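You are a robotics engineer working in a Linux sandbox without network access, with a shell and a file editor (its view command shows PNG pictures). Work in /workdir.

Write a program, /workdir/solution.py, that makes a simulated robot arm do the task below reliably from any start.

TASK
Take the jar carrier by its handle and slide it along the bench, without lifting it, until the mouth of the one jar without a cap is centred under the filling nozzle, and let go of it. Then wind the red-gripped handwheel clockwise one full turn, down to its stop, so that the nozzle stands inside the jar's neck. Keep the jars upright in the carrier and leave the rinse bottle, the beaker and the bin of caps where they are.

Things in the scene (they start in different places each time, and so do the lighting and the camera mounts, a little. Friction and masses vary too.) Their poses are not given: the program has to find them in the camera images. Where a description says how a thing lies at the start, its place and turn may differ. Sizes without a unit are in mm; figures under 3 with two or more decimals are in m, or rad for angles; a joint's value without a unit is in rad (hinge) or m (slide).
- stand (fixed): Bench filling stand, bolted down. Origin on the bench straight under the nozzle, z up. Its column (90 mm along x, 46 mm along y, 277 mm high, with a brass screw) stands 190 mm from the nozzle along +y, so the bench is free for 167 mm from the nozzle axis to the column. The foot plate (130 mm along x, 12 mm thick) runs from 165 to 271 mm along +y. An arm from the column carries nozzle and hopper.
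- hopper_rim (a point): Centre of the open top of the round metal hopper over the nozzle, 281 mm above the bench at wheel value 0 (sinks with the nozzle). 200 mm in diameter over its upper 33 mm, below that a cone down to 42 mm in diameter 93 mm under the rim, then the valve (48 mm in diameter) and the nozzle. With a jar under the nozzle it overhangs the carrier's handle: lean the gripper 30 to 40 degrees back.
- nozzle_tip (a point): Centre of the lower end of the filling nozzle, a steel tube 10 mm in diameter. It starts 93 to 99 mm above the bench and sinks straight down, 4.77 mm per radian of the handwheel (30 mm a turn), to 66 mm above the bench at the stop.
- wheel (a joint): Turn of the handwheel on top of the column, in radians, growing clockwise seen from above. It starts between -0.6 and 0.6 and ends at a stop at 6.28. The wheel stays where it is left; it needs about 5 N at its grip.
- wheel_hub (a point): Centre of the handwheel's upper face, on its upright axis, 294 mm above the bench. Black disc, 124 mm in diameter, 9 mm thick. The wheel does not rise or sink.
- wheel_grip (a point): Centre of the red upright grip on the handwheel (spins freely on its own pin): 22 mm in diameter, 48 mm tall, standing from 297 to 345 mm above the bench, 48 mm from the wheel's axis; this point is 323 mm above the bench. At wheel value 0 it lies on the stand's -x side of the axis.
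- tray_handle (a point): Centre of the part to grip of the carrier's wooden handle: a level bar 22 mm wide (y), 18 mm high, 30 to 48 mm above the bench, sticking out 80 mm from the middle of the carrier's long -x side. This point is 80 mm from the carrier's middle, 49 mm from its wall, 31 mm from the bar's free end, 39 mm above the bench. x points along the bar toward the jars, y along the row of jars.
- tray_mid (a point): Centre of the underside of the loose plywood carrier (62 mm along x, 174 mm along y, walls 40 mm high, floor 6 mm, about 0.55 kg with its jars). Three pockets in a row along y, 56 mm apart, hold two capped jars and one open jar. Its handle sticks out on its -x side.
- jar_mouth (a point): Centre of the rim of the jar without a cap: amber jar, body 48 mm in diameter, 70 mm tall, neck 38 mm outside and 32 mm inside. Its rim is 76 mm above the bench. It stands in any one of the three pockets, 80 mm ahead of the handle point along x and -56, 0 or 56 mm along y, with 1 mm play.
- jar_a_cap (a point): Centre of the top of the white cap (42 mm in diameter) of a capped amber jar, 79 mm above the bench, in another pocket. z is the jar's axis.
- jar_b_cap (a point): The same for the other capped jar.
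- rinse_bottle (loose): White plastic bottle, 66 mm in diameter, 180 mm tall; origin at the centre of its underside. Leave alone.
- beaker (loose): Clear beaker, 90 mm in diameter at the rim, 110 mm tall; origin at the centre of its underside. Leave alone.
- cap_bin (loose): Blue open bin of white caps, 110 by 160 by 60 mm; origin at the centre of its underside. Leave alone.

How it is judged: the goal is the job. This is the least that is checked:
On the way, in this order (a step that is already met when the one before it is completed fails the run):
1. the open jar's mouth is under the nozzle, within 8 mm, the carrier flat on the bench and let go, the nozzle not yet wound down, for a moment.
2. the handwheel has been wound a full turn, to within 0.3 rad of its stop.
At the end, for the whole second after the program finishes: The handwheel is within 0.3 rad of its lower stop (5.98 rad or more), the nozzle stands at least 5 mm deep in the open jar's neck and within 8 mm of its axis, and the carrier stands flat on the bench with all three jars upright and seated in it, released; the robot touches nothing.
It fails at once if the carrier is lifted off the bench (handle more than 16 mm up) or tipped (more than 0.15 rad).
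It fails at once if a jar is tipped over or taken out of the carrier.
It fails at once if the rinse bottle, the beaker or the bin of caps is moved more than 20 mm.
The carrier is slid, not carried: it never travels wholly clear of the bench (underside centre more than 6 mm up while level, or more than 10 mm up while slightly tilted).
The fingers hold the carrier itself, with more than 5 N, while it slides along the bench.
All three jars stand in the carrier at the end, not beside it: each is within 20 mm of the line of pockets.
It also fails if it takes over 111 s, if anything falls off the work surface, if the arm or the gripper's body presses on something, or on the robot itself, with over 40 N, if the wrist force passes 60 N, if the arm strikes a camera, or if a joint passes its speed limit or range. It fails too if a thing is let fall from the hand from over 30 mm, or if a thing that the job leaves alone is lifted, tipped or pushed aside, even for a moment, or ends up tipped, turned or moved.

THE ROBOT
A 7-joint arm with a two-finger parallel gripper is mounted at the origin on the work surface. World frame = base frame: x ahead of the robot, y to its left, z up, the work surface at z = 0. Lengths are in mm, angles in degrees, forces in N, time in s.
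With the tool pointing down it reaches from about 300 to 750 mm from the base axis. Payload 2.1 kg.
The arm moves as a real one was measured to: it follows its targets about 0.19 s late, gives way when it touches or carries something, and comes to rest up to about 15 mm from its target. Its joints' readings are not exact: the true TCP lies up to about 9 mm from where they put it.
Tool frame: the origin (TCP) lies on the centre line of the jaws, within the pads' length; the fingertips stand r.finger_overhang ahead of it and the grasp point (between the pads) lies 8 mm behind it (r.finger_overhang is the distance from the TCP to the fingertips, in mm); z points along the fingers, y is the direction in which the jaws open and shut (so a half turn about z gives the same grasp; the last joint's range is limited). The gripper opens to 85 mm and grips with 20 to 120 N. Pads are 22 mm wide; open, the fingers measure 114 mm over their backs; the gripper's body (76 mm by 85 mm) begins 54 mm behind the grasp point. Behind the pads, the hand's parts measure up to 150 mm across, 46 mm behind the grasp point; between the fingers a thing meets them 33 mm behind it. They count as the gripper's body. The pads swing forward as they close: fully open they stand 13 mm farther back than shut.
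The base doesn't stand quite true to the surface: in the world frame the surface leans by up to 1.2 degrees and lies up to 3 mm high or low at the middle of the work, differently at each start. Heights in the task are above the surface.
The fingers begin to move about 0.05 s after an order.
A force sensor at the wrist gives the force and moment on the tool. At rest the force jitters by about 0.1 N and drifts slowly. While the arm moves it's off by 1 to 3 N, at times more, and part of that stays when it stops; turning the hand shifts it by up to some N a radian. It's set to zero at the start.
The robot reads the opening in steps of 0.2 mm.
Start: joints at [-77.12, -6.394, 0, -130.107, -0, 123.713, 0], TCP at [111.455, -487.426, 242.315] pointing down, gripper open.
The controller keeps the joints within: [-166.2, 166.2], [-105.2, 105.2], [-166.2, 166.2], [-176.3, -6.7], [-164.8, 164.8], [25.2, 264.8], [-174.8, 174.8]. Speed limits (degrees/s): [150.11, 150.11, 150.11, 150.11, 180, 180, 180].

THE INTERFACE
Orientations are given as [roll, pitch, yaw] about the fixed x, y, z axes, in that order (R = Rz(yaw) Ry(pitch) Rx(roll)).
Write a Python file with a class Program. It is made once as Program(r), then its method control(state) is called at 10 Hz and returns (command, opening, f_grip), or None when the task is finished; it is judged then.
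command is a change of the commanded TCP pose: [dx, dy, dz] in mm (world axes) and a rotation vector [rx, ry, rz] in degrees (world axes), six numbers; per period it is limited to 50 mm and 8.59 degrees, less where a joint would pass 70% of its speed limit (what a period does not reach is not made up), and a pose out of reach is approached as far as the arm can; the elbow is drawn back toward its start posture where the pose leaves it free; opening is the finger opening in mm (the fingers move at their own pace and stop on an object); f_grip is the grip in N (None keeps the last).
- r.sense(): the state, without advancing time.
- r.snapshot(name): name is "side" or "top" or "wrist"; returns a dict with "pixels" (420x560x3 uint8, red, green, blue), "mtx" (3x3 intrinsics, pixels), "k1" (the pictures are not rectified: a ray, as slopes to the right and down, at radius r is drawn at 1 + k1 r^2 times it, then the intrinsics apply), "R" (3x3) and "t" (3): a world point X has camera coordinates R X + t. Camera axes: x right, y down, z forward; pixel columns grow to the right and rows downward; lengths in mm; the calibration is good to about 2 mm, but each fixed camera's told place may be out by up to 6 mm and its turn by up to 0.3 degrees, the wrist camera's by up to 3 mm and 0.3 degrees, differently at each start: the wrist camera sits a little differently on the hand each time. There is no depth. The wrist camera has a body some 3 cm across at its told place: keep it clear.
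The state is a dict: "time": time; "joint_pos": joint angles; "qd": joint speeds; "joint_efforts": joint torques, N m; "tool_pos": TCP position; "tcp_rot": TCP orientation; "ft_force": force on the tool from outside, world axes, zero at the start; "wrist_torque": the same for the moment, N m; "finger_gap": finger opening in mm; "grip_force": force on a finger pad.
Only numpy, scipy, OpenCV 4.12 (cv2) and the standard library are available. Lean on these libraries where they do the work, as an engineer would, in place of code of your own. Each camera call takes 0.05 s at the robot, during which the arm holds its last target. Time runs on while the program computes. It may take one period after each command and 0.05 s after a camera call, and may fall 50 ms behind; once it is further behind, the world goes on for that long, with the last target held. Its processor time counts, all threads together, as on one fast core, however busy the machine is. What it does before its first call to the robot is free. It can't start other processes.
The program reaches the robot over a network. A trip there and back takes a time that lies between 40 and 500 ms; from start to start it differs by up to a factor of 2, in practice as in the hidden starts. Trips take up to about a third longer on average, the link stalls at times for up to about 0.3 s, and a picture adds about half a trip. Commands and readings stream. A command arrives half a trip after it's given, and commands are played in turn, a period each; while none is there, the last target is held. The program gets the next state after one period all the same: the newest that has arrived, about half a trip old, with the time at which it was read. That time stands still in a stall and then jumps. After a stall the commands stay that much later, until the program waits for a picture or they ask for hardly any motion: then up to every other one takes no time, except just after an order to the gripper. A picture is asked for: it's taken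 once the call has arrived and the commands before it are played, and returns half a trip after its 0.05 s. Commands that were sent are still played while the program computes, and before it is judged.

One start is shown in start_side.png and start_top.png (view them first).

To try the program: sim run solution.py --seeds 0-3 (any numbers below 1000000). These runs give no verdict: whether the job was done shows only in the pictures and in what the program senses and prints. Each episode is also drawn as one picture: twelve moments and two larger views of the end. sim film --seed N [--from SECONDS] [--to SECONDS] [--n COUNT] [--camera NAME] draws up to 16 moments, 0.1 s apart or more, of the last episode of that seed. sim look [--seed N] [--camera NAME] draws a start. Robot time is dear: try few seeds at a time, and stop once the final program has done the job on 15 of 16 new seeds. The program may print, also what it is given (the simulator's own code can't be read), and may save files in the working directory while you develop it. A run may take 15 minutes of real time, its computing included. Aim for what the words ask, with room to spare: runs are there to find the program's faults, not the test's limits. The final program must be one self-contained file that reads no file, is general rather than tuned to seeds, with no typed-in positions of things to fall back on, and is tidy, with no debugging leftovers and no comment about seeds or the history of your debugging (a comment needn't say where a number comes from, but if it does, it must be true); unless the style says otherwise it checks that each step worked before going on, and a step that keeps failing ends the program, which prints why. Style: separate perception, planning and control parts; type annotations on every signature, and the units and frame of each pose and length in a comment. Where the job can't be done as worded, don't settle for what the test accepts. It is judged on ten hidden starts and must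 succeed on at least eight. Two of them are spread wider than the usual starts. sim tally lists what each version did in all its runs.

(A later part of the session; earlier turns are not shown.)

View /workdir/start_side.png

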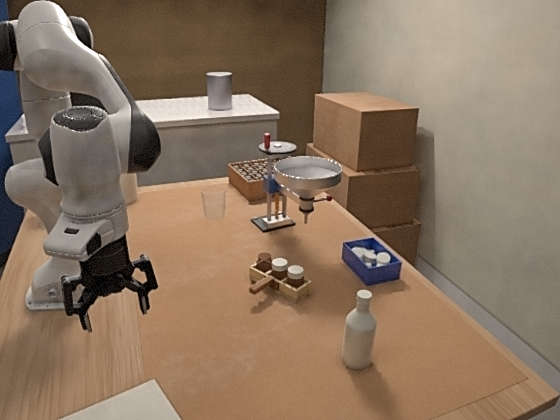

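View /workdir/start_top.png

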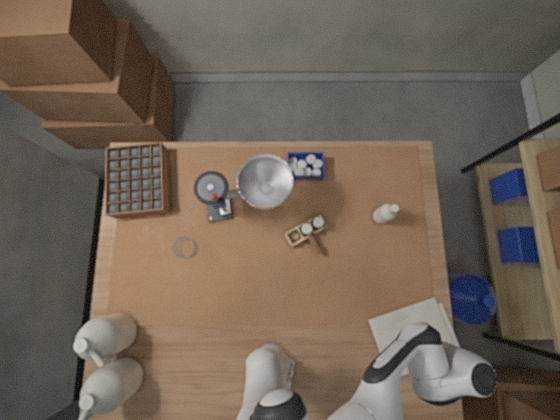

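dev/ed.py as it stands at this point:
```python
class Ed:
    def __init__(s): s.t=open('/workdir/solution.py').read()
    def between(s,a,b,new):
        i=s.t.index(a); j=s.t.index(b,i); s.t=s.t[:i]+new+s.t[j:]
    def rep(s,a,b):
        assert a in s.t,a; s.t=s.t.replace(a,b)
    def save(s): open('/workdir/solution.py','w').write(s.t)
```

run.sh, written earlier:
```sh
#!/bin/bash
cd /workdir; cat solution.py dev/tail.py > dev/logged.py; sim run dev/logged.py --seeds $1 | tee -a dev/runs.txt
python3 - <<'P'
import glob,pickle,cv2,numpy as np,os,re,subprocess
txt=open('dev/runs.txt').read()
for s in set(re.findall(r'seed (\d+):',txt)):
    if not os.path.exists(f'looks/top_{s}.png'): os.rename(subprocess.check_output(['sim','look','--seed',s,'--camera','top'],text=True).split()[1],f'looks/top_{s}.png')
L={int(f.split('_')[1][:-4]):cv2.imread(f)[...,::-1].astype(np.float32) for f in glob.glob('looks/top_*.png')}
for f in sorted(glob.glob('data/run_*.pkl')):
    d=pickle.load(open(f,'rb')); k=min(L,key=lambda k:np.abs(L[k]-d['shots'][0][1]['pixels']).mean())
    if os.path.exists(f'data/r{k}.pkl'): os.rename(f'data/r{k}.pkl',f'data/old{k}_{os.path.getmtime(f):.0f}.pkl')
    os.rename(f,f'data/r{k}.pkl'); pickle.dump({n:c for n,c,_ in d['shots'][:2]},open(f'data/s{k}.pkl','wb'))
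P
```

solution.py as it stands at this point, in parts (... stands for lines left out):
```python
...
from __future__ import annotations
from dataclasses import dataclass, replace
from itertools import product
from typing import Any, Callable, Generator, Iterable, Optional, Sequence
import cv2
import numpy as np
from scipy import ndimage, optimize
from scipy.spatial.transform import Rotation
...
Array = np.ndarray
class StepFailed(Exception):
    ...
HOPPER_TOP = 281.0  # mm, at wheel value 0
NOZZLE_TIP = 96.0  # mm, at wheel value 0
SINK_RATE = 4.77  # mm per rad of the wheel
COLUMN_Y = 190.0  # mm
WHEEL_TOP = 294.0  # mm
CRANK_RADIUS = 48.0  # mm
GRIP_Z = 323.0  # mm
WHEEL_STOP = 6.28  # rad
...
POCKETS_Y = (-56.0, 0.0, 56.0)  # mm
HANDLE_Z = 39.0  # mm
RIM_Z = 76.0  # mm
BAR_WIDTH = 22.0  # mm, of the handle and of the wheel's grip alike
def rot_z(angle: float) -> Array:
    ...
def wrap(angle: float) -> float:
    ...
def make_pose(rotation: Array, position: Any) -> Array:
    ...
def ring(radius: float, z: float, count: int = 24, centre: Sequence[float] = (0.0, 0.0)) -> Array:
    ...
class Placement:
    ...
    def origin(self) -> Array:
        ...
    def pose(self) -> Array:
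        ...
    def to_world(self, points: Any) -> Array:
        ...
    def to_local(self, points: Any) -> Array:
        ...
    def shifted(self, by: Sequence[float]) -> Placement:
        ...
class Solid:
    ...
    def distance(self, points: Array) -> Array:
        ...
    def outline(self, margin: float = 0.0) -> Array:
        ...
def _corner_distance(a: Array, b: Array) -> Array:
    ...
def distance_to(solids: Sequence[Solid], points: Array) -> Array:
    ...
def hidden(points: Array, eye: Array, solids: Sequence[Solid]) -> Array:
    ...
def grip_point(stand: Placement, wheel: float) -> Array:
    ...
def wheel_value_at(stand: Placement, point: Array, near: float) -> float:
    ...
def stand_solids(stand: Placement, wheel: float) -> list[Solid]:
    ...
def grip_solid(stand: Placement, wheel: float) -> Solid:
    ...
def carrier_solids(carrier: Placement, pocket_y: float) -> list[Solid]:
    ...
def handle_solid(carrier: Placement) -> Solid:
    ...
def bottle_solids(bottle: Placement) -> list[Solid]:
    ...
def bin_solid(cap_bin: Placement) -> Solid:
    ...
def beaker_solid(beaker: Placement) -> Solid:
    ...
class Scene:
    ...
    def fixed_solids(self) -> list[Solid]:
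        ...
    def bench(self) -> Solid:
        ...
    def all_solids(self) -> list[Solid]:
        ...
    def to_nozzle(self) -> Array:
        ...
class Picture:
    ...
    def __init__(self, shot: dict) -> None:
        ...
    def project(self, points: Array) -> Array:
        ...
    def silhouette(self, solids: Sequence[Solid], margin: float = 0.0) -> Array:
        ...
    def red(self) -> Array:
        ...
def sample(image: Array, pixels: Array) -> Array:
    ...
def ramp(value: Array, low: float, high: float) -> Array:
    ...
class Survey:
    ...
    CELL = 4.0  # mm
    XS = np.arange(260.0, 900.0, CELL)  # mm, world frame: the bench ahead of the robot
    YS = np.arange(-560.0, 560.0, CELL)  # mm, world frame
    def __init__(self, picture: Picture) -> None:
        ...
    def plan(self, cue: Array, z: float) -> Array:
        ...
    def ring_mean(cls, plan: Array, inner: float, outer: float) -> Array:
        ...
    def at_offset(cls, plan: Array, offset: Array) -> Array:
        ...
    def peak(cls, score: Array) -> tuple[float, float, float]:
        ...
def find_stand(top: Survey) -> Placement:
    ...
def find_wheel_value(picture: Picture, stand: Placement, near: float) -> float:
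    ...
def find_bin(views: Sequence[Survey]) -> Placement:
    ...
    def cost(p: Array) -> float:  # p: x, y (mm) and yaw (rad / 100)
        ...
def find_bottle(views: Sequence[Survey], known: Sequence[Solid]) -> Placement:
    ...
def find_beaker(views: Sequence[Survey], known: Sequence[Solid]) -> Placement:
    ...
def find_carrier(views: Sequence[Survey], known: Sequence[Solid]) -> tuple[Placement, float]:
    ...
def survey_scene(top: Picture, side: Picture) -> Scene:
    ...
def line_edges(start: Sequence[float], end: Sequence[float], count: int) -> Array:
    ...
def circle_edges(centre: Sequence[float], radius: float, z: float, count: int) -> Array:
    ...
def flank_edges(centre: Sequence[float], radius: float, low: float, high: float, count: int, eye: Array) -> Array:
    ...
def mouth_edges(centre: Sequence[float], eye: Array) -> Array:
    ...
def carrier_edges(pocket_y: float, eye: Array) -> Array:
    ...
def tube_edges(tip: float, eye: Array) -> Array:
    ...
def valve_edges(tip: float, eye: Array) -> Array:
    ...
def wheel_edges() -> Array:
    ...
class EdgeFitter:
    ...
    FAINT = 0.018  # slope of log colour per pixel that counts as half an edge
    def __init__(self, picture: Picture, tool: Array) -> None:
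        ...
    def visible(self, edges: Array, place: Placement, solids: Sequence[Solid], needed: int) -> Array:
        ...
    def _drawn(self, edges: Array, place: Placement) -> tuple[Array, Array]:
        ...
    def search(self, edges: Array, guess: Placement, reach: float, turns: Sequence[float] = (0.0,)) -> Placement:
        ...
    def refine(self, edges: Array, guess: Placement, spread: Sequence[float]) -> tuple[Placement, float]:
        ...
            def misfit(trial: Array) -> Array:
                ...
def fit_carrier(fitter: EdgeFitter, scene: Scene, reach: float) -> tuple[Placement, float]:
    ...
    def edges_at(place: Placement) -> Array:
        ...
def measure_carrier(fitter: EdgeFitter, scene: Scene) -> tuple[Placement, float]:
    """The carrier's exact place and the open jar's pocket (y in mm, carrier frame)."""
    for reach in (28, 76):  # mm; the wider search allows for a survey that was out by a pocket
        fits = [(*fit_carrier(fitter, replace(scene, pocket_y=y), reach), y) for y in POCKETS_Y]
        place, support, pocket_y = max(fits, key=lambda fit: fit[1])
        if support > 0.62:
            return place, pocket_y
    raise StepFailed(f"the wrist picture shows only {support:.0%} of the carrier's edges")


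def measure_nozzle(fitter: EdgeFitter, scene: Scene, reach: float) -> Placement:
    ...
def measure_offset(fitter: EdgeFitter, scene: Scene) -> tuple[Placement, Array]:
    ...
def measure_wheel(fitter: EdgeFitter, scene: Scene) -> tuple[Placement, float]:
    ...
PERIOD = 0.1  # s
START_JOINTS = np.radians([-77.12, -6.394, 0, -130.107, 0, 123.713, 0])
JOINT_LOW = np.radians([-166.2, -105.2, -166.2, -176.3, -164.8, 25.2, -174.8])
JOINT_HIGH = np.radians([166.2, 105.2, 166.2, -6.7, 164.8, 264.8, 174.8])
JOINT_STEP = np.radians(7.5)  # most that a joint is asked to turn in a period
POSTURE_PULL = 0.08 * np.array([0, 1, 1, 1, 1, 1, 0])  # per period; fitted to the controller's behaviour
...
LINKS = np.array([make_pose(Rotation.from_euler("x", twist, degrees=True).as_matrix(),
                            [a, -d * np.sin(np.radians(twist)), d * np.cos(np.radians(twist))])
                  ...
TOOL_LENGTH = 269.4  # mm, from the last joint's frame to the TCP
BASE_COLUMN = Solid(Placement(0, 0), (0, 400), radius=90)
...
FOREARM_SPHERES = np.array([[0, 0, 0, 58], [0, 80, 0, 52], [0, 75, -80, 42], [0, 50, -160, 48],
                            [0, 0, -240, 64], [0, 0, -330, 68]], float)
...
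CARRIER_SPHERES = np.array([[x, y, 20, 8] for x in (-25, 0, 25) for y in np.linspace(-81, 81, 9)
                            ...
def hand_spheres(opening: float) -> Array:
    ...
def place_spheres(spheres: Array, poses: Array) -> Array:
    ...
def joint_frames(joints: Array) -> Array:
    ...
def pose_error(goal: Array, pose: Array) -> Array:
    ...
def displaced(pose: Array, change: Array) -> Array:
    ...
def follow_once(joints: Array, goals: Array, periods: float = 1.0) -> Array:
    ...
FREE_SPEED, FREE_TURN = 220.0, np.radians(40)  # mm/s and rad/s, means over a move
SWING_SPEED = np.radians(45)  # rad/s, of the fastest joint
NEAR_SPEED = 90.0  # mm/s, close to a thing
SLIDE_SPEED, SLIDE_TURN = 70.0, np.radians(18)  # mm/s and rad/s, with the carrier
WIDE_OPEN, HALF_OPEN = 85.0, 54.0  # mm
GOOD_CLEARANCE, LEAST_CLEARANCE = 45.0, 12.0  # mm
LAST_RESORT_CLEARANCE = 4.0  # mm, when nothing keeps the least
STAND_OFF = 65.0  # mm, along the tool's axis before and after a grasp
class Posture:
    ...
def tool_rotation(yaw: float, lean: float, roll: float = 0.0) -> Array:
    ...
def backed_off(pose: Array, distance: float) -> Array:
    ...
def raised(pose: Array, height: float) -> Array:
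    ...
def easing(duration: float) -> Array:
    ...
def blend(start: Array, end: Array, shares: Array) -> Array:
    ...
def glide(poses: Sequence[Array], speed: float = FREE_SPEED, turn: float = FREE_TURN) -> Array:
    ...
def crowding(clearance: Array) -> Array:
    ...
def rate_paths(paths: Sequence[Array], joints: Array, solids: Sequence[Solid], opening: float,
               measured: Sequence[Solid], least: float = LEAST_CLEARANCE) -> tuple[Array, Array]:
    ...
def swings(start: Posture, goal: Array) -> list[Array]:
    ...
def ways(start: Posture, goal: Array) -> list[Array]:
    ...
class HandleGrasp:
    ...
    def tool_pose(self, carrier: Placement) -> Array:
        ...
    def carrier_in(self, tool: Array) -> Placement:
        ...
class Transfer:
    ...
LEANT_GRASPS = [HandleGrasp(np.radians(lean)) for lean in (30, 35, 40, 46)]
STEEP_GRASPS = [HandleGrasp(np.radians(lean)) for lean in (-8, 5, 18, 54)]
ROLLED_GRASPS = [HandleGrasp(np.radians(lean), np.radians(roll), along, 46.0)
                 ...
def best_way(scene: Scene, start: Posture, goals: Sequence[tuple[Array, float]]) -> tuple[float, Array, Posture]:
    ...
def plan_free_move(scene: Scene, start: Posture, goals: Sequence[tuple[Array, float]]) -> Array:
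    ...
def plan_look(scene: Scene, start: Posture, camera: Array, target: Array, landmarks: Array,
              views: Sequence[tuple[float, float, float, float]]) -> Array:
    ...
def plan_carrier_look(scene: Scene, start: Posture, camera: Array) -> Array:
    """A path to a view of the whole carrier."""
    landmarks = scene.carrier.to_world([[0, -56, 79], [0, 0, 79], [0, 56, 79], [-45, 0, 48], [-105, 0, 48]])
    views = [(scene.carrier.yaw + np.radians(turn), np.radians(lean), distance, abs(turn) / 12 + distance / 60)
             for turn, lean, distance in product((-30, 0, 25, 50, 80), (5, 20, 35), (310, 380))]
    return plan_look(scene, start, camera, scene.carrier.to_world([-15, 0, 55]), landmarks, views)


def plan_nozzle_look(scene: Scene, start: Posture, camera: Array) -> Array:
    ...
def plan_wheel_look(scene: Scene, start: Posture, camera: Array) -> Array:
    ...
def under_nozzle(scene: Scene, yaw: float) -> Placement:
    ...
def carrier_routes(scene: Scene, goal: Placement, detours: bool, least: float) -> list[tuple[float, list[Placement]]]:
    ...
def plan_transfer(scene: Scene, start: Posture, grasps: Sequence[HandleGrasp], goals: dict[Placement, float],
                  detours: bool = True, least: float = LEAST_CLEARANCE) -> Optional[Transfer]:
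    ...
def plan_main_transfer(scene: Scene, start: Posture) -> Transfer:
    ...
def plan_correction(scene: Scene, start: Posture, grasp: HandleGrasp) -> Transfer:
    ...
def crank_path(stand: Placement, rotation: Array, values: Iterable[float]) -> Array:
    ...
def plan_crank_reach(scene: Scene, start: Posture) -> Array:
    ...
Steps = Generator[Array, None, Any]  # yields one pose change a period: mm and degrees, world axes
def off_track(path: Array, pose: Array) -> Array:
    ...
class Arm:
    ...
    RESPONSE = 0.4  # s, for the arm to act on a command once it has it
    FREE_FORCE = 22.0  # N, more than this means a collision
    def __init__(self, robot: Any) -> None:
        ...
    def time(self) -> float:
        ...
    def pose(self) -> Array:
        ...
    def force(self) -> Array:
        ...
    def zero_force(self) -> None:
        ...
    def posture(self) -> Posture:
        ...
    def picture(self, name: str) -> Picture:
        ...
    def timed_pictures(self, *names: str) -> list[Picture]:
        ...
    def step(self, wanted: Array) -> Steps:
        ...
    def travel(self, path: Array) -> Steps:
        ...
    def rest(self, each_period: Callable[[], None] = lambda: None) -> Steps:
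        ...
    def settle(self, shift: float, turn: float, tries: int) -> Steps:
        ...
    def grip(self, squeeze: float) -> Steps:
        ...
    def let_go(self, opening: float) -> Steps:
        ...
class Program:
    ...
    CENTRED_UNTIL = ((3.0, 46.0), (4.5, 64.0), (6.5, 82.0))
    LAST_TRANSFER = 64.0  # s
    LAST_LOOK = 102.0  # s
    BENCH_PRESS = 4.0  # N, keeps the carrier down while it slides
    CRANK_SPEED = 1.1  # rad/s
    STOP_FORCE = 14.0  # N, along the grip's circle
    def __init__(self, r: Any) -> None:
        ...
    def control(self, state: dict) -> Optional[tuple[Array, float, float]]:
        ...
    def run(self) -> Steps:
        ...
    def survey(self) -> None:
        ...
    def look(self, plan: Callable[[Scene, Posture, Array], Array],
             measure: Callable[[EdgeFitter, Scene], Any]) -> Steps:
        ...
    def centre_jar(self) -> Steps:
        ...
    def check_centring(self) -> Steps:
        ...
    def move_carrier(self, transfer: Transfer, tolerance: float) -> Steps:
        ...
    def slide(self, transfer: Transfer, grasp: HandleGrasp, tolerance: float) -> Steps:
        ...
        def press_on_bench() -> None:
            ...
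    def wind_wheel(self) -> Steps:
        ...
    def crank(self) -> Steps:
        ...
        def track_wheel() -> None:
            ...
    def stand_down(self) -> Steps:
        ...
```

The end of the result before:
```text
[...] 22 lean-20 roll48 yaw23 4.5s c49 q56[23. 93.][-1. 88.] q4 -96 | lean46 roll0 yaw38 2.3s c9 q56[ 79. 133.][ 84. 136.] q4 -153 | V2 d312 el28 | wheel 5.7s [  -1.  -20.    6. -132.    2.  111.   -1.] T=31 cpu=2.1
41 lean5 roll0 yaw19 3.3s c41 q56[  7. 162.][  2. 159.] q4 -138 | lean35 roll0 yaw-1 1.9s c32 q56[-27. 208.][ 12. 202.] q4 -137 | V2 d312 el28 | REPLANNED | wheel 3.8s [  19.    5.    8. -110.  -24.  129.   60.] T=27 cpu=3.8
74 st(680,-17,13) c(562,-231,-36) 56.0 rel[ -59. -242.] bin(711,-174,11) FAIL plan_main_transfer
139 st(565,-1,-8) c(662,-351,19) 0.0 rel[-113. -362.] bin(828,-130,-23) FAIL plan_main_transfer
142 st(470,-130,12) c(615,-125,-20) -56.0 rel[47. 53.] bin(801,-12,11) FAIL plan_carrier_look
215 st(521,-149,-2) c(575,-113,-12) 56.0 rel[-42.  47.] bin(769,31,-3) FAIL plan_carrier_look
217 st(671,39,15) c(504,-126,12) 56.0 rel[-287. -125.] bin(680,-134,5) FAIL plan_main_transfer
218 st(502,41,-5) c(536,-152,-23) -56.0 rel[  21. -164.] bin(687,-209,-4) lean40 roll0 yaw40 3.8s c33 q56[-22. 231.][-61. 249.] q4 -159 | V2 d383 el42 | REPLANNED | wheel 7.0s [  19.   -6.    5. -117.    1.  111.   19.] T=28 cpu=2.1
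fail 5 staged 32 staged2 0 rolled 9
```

```bash
cd /workdir; cat > dev/b9.py <<'EE'
from ed import Ed
e=Ed()
e.rep("key=lambda fit: fit[1])\n        if support > 0.62","key=lambda fit: fit[1] + 0.05 * (fit[2] == scene.pocket_y))\n        if support > 0.62")
e.rep("(5, 20, 35), (310, 380))","(5, 20, 35, 46), (310, 380))")
e.save()
EE
(cd dev; python3 b9.py); dev/run.sh 100-103,31
```

```text
seed 100: ran (74.22 s, 3.43 s of it while the program computed)
  peaks (forces smoothed over 0.04 s; joint_speed as a share of its limit): {'wrist_N': 14.33, 'joint_speed': 0.37}
  printed:
      stand (560.0,64.0,4.0deg,0.0) w 0.63 carrier (460.0,-236.0,4.0deg,0.0) -56.0 trip 0.31
      6.3 measure_carrier (463.9,-231.4,4.1deg,0.2) -56.0
      6.3 transfer lean 46 roll 0 cost 12 goal (510.8,90.7,61.5deg,0.2)
      14.7 gripped gap 20.9 F [-0.5  0.5  1.1] err [-0.1 -0.1 -1.   0.1 -0.1  0.1]
      22.3 left at (512.0,90.5,60.4deg,0.8) True
      24.8 measure_offset (510.4,86.1,59.7deg,-5.1) [7.71 5.33]
    24.8 s: the open jar stands 9.4 mm from the nozzle's axis.
      24.8 transfer lean 46 roll 0 cost 4 goal (511.3,99.8,60.4deg,0.8)
      29.6 gripped gap 20.7 F [-2.4 -0.8  4.1] err [-0.1 -1.2 -0.7  0.2 -0.  -0.1]
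      36.9 left at (514.3,102.7,59.2deg,-0.1) True
      39.7 measure_offset (513.7,98.3,57.8deg,-5.0) [-2.12  1.72]
    39.7 s: the open jar stands 2.7 mm from the nozzle's axis.
      46.9 measure_wheel (573.8,67.7,4.0deg,-2.5) 0.65
      61.1 cranked to 6.39
      65.2 measure_wheel (573.6,67.6,4.0deg,-2.7) 6.33
    65.2 s: the wheel stands at 6.33 rad.
      DONE at 65.2
      71.5 measure_offset (513.1,96.4,57.7deg,-9.3) [-3.79  1.49]
seed 101: ran (74.73 s, 3.2 s of it while the program computed)
  peaks (forces smoothed over 0.04 s; joint_speed as a share of its limit): {'wrist_N': 14.2, 'joint_speed': 0.43}
  printed:
      stand (708.0,-4.0,6.0deg,0.0) w -0.26 carrier (552.0,-232.0,12.0deg,0.0) -56.0 trip 0.34
      6.8 measure_carrier (553.2,-236.2,15.7deg,-2.8) -56.0
      6.8 transfer lean 40 roll 0 cost 11 goal (662.3,28.4,54.7deg,-2.8)
      15.6 gripped gap 20.9 F [-0.9  0.8  1.7] err [ 0.4  0.9  0.7  0.3 -0.2  0. ]
      23.8 left at (661.1,27.9,54.0deg,-2.7) True
      26.5 measure_offset (655.9,23.9,55.6deg,-6.4) [ -0.58 -10.81]
    26.5 s: the open jar stands 10.8 mm from the nozzle's axis.
      26.5 transfer lean 40 roll 0 cost 5 goal (669.7,21.4,54.0deg,-2.7)
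      31.4 gripped gap 20.9 F [-1.1  0.2  0.4] err [-0.4 -1.6 -0.5  0.4  0.1 -0.2]
      38.0 left at (670.9,20.6,54.1deg,-3.7) True
      40.8 measure_offset (666.7,16.8,55.0deg,-6.3) [-1.36  2.08]
    40.8 s: the open jar stands 2.5 mm from the nozzle's axis.
      47.6 measure_wheel (715.2,-11.4,6.0deg,1.7) -0.23
      62.5 cranked to 6.36
      67.4 measure_wheel (716.4,-13.0,6.0deg,1.2) 6.3
    67.4 s: the wheel stands at 6.30 rad.
      DONE at 67.4
      71.9 measure_offset (668.8,26.7,56.0deg,2.4) [ 2.54 -2.99]
seed 102: ran (89.7 s, 3.65 s of it while the program computed)
  peaks (forces smoothed over 0.04 s; joint_speed as a share of its limit): {'wrist_N': 15.39, 'joint_speed': 0.38}
  printed:
      stand (640.0,-92.0,-12.0deg,0.0) w 0.28 carrier (508.0,-344.0,4.0deg,0.0) -56.0 trip 0.32
      6.2 measure_carrier (503.9,-339.4,-1.2deg,-10.7) -56.0
      6.2 transfer lean 40 roll 0 cost 12 goal (606.4,-47.2,36.8deg,-10.7)
      14.0 gripped gap 21.1 F [-1.6  1.4  3.9] err [-0.5 -0.2 -1.1  0.2 -0.  -0. ]
      22.0 left at (603.7,-45.5,35.6deg,-6.8) True
      24.6 measure_offset (601.0,-47.6,36.0deg,-10.5) [-8.2  -4.34]
    24.6 s: the open jar stands 9.3 mm from the nozzle's axis.
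      24.6 transfer lean 40 roll 0 cost 8 goal (599.6,-53.9,35.6deg,-6.8)
      29.5 gripped gap 20.9 F [-2.2 -0.6  3.4] err [-0.1 -0.6 -1.1 -0.   0.1  0. ]
      36.9 left at (601.9,-56.2,34.9deg,-7.1) True
      39.4 measure_offset (599.9,-58.4,34.9deg,-10.8) [-0.08  3.66]
    39.4 s: the open jar stands 3.7 mm from the nozzle's axis.
      39.4 transfer lean 40 roll 0 cost 5 goal (599.7,-53.3,34.9deg,-7.1)
      44.2 gripped gap 20.9 F [-2.4 -0.2  3.9] err [ 0.1 -0.3 -1.3 -0.   0.1  0. ]
      51.3 left at (601.9,-50.4,33.7deg,-7.7) True
      53.9 measure_offset (600.9,-52.8,33.4deg,-10.7) [-2.45 -0.17]
    53.9 s: the open jar stands 2.5 mm from the nozzle's axis.
      62.1 measure_wheel (641.1,-105.0,-12.0deg,-3.2) 0.23
      76.8 cranked to 6.37
      80.8 measure_wheel (640.9,-105.4,-12.0deg,-3.1) 6.29
    80.8 s: the wheel stands at 6.29 rad.
      DONE at 80.8
      86.8 measure_offset (600.8,-55.2,33.1deg,-15.2) [-1.52 -0.79]
seed 103: ran (70.54 s, 3.28 s of it while the program computed)
  peaks (forces smoothed over 0.04 s; joint_speed as a share of its limit): {'wrist_N': 14.96, 'joint_speed': 0.41}
  printed:
      stand (624.0,-116.0,10.0deg,0.0) w 0.49 carrier (560.0,-336.0,-8.0deg,0.0) 0.0 trip 0.29
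      6.0 measure_carrier (565.0,-351.4,-9.1deg,-4.1) 0.0
      6.0 transfer lean 40 roll 0 cost 17 goal (624.0,-116.0,34.5deg,-4.1)
      13.6 gripped gap 20.7 F [-1.3  0.8  0.9] err [ 0.3  0.1 -1.   0.4  0.  -0.3]
      20.3 left at (624.5,-116.3,33.2deg,-5.5) True
      23.0 measure_offset (619.2,-118.7,33.1deg,-7.3) [-3.34 -9.11]
    23.0 s: the open jar stands 9.7 mm from the nozzle's axis.
      23.0 transfer lean 40 roll 0 cost 10 goal (626.7,-125.7,33.2deg,-5.5)
      27.8 gripped gap 20.9 F [-1.7  0.1  2.1] err [-0.5 -0.9 -0.9  0.3 -0.  -0.1]
      34.8 left at (627.6,-127.1,32.6deg,-6.5) True
      37.4 measure_offset (623.2,-129.0,32.4deg,-7.3) [-1.26  1.75]
    37.4 s: the open jar stands 2.2 mm from the nozzle's axis.
      42.2 measure_wheel (629.8,-128.7,10.0deg,0.2) 0.44
      56.7 cranked to 6.32
      61.5 measure_wheel (631.3,-130.2,10.0deg,-1.8) 6.31
    61.5 s: the wheel stands at 6.31 rad.
      DONE at 61.5
      67.7 measure_offset (622.7,-130.9,31.9deg,-12.7) [-1.42  0.09]
seed 31: ran (74.88 s, 3.22 s of it while the program computed)
  peaks (forces smoothed over 0.04 s; joint_speed as a share of its limit): {'wrist_N': 15.41, 'joint_speed': 0.46}
  printed:
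      stand (680.0,-44.0,7.0deg,0.0) w 0.23 carrier (416.0,-316.0,20.0deg,0.0) 56.0 trip 0.29
      6.3 measure_carrier (415.1,-314.9,13.3deg,-6.7) 56.0
      6.3 transfer lean 46 roll 0 cost 19 goal (681.3,-100.0,1.3deg,-6.7)
      13.4 gripped gap 20.7 F [-1.5  1.2  1.8] err [-0.2 -0.2 -1.3  0.   0.1  0.1]
      24.4 left at (680.8,-102.7,-1.0deg,1.7) True
      27.6 measure_offset (680.2,-101.2,-0.6deg,-2.4) [-11.56  -4.93]
    27.6 s: the open jar stands 12.6 mm from the nozzle's axis.
      27.6 transfer lean 46 roll 0 cost 19 goal (669.1,-107.5,-1.0deg,1.7)
      33.5 gripped gap 20.9 F [-0.2  0.2  0.1] err [-0.7  0.   0.1  0.1  0.1  0.2]
      38.1 left at (669.3,-109.0,-0.8deg,-0.1) True
      41.4 measure_offset (669.9,-107.6,-0.2deg,-3.0) [-2.1   1.45]
    41.4 s: the open jar stands 2.6 mm from the nozzle's axis.
      46.8 measure_wheel (676.1,-51.5,7.0deg,2.5) 0.23
      61.8 cranked to 6.29
      66.3 measure_wheel (676.1,-51.7,7.0deg,2.4) 6.3
    66.3 s: the wheel stands at 6.30 rad.
      DONE at 66.3
      72.2 measure_offset (668.4,-109.0,0.4deg,-6.3) [1.77 2.27]
seed 31 drawn, picture: /workdir/pics/film_43_31.png
seed 100 drawn, picture: /workdir/pics/film_43_100.png
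seed 101 drawn, picture: /workdir/pics/film_43_101.png
seed 102 drawn, picture: /workdir/pics/film_43_102.png
seed 103 drawn, picture: /workdir/pics/film_43_103.png
5 run
```

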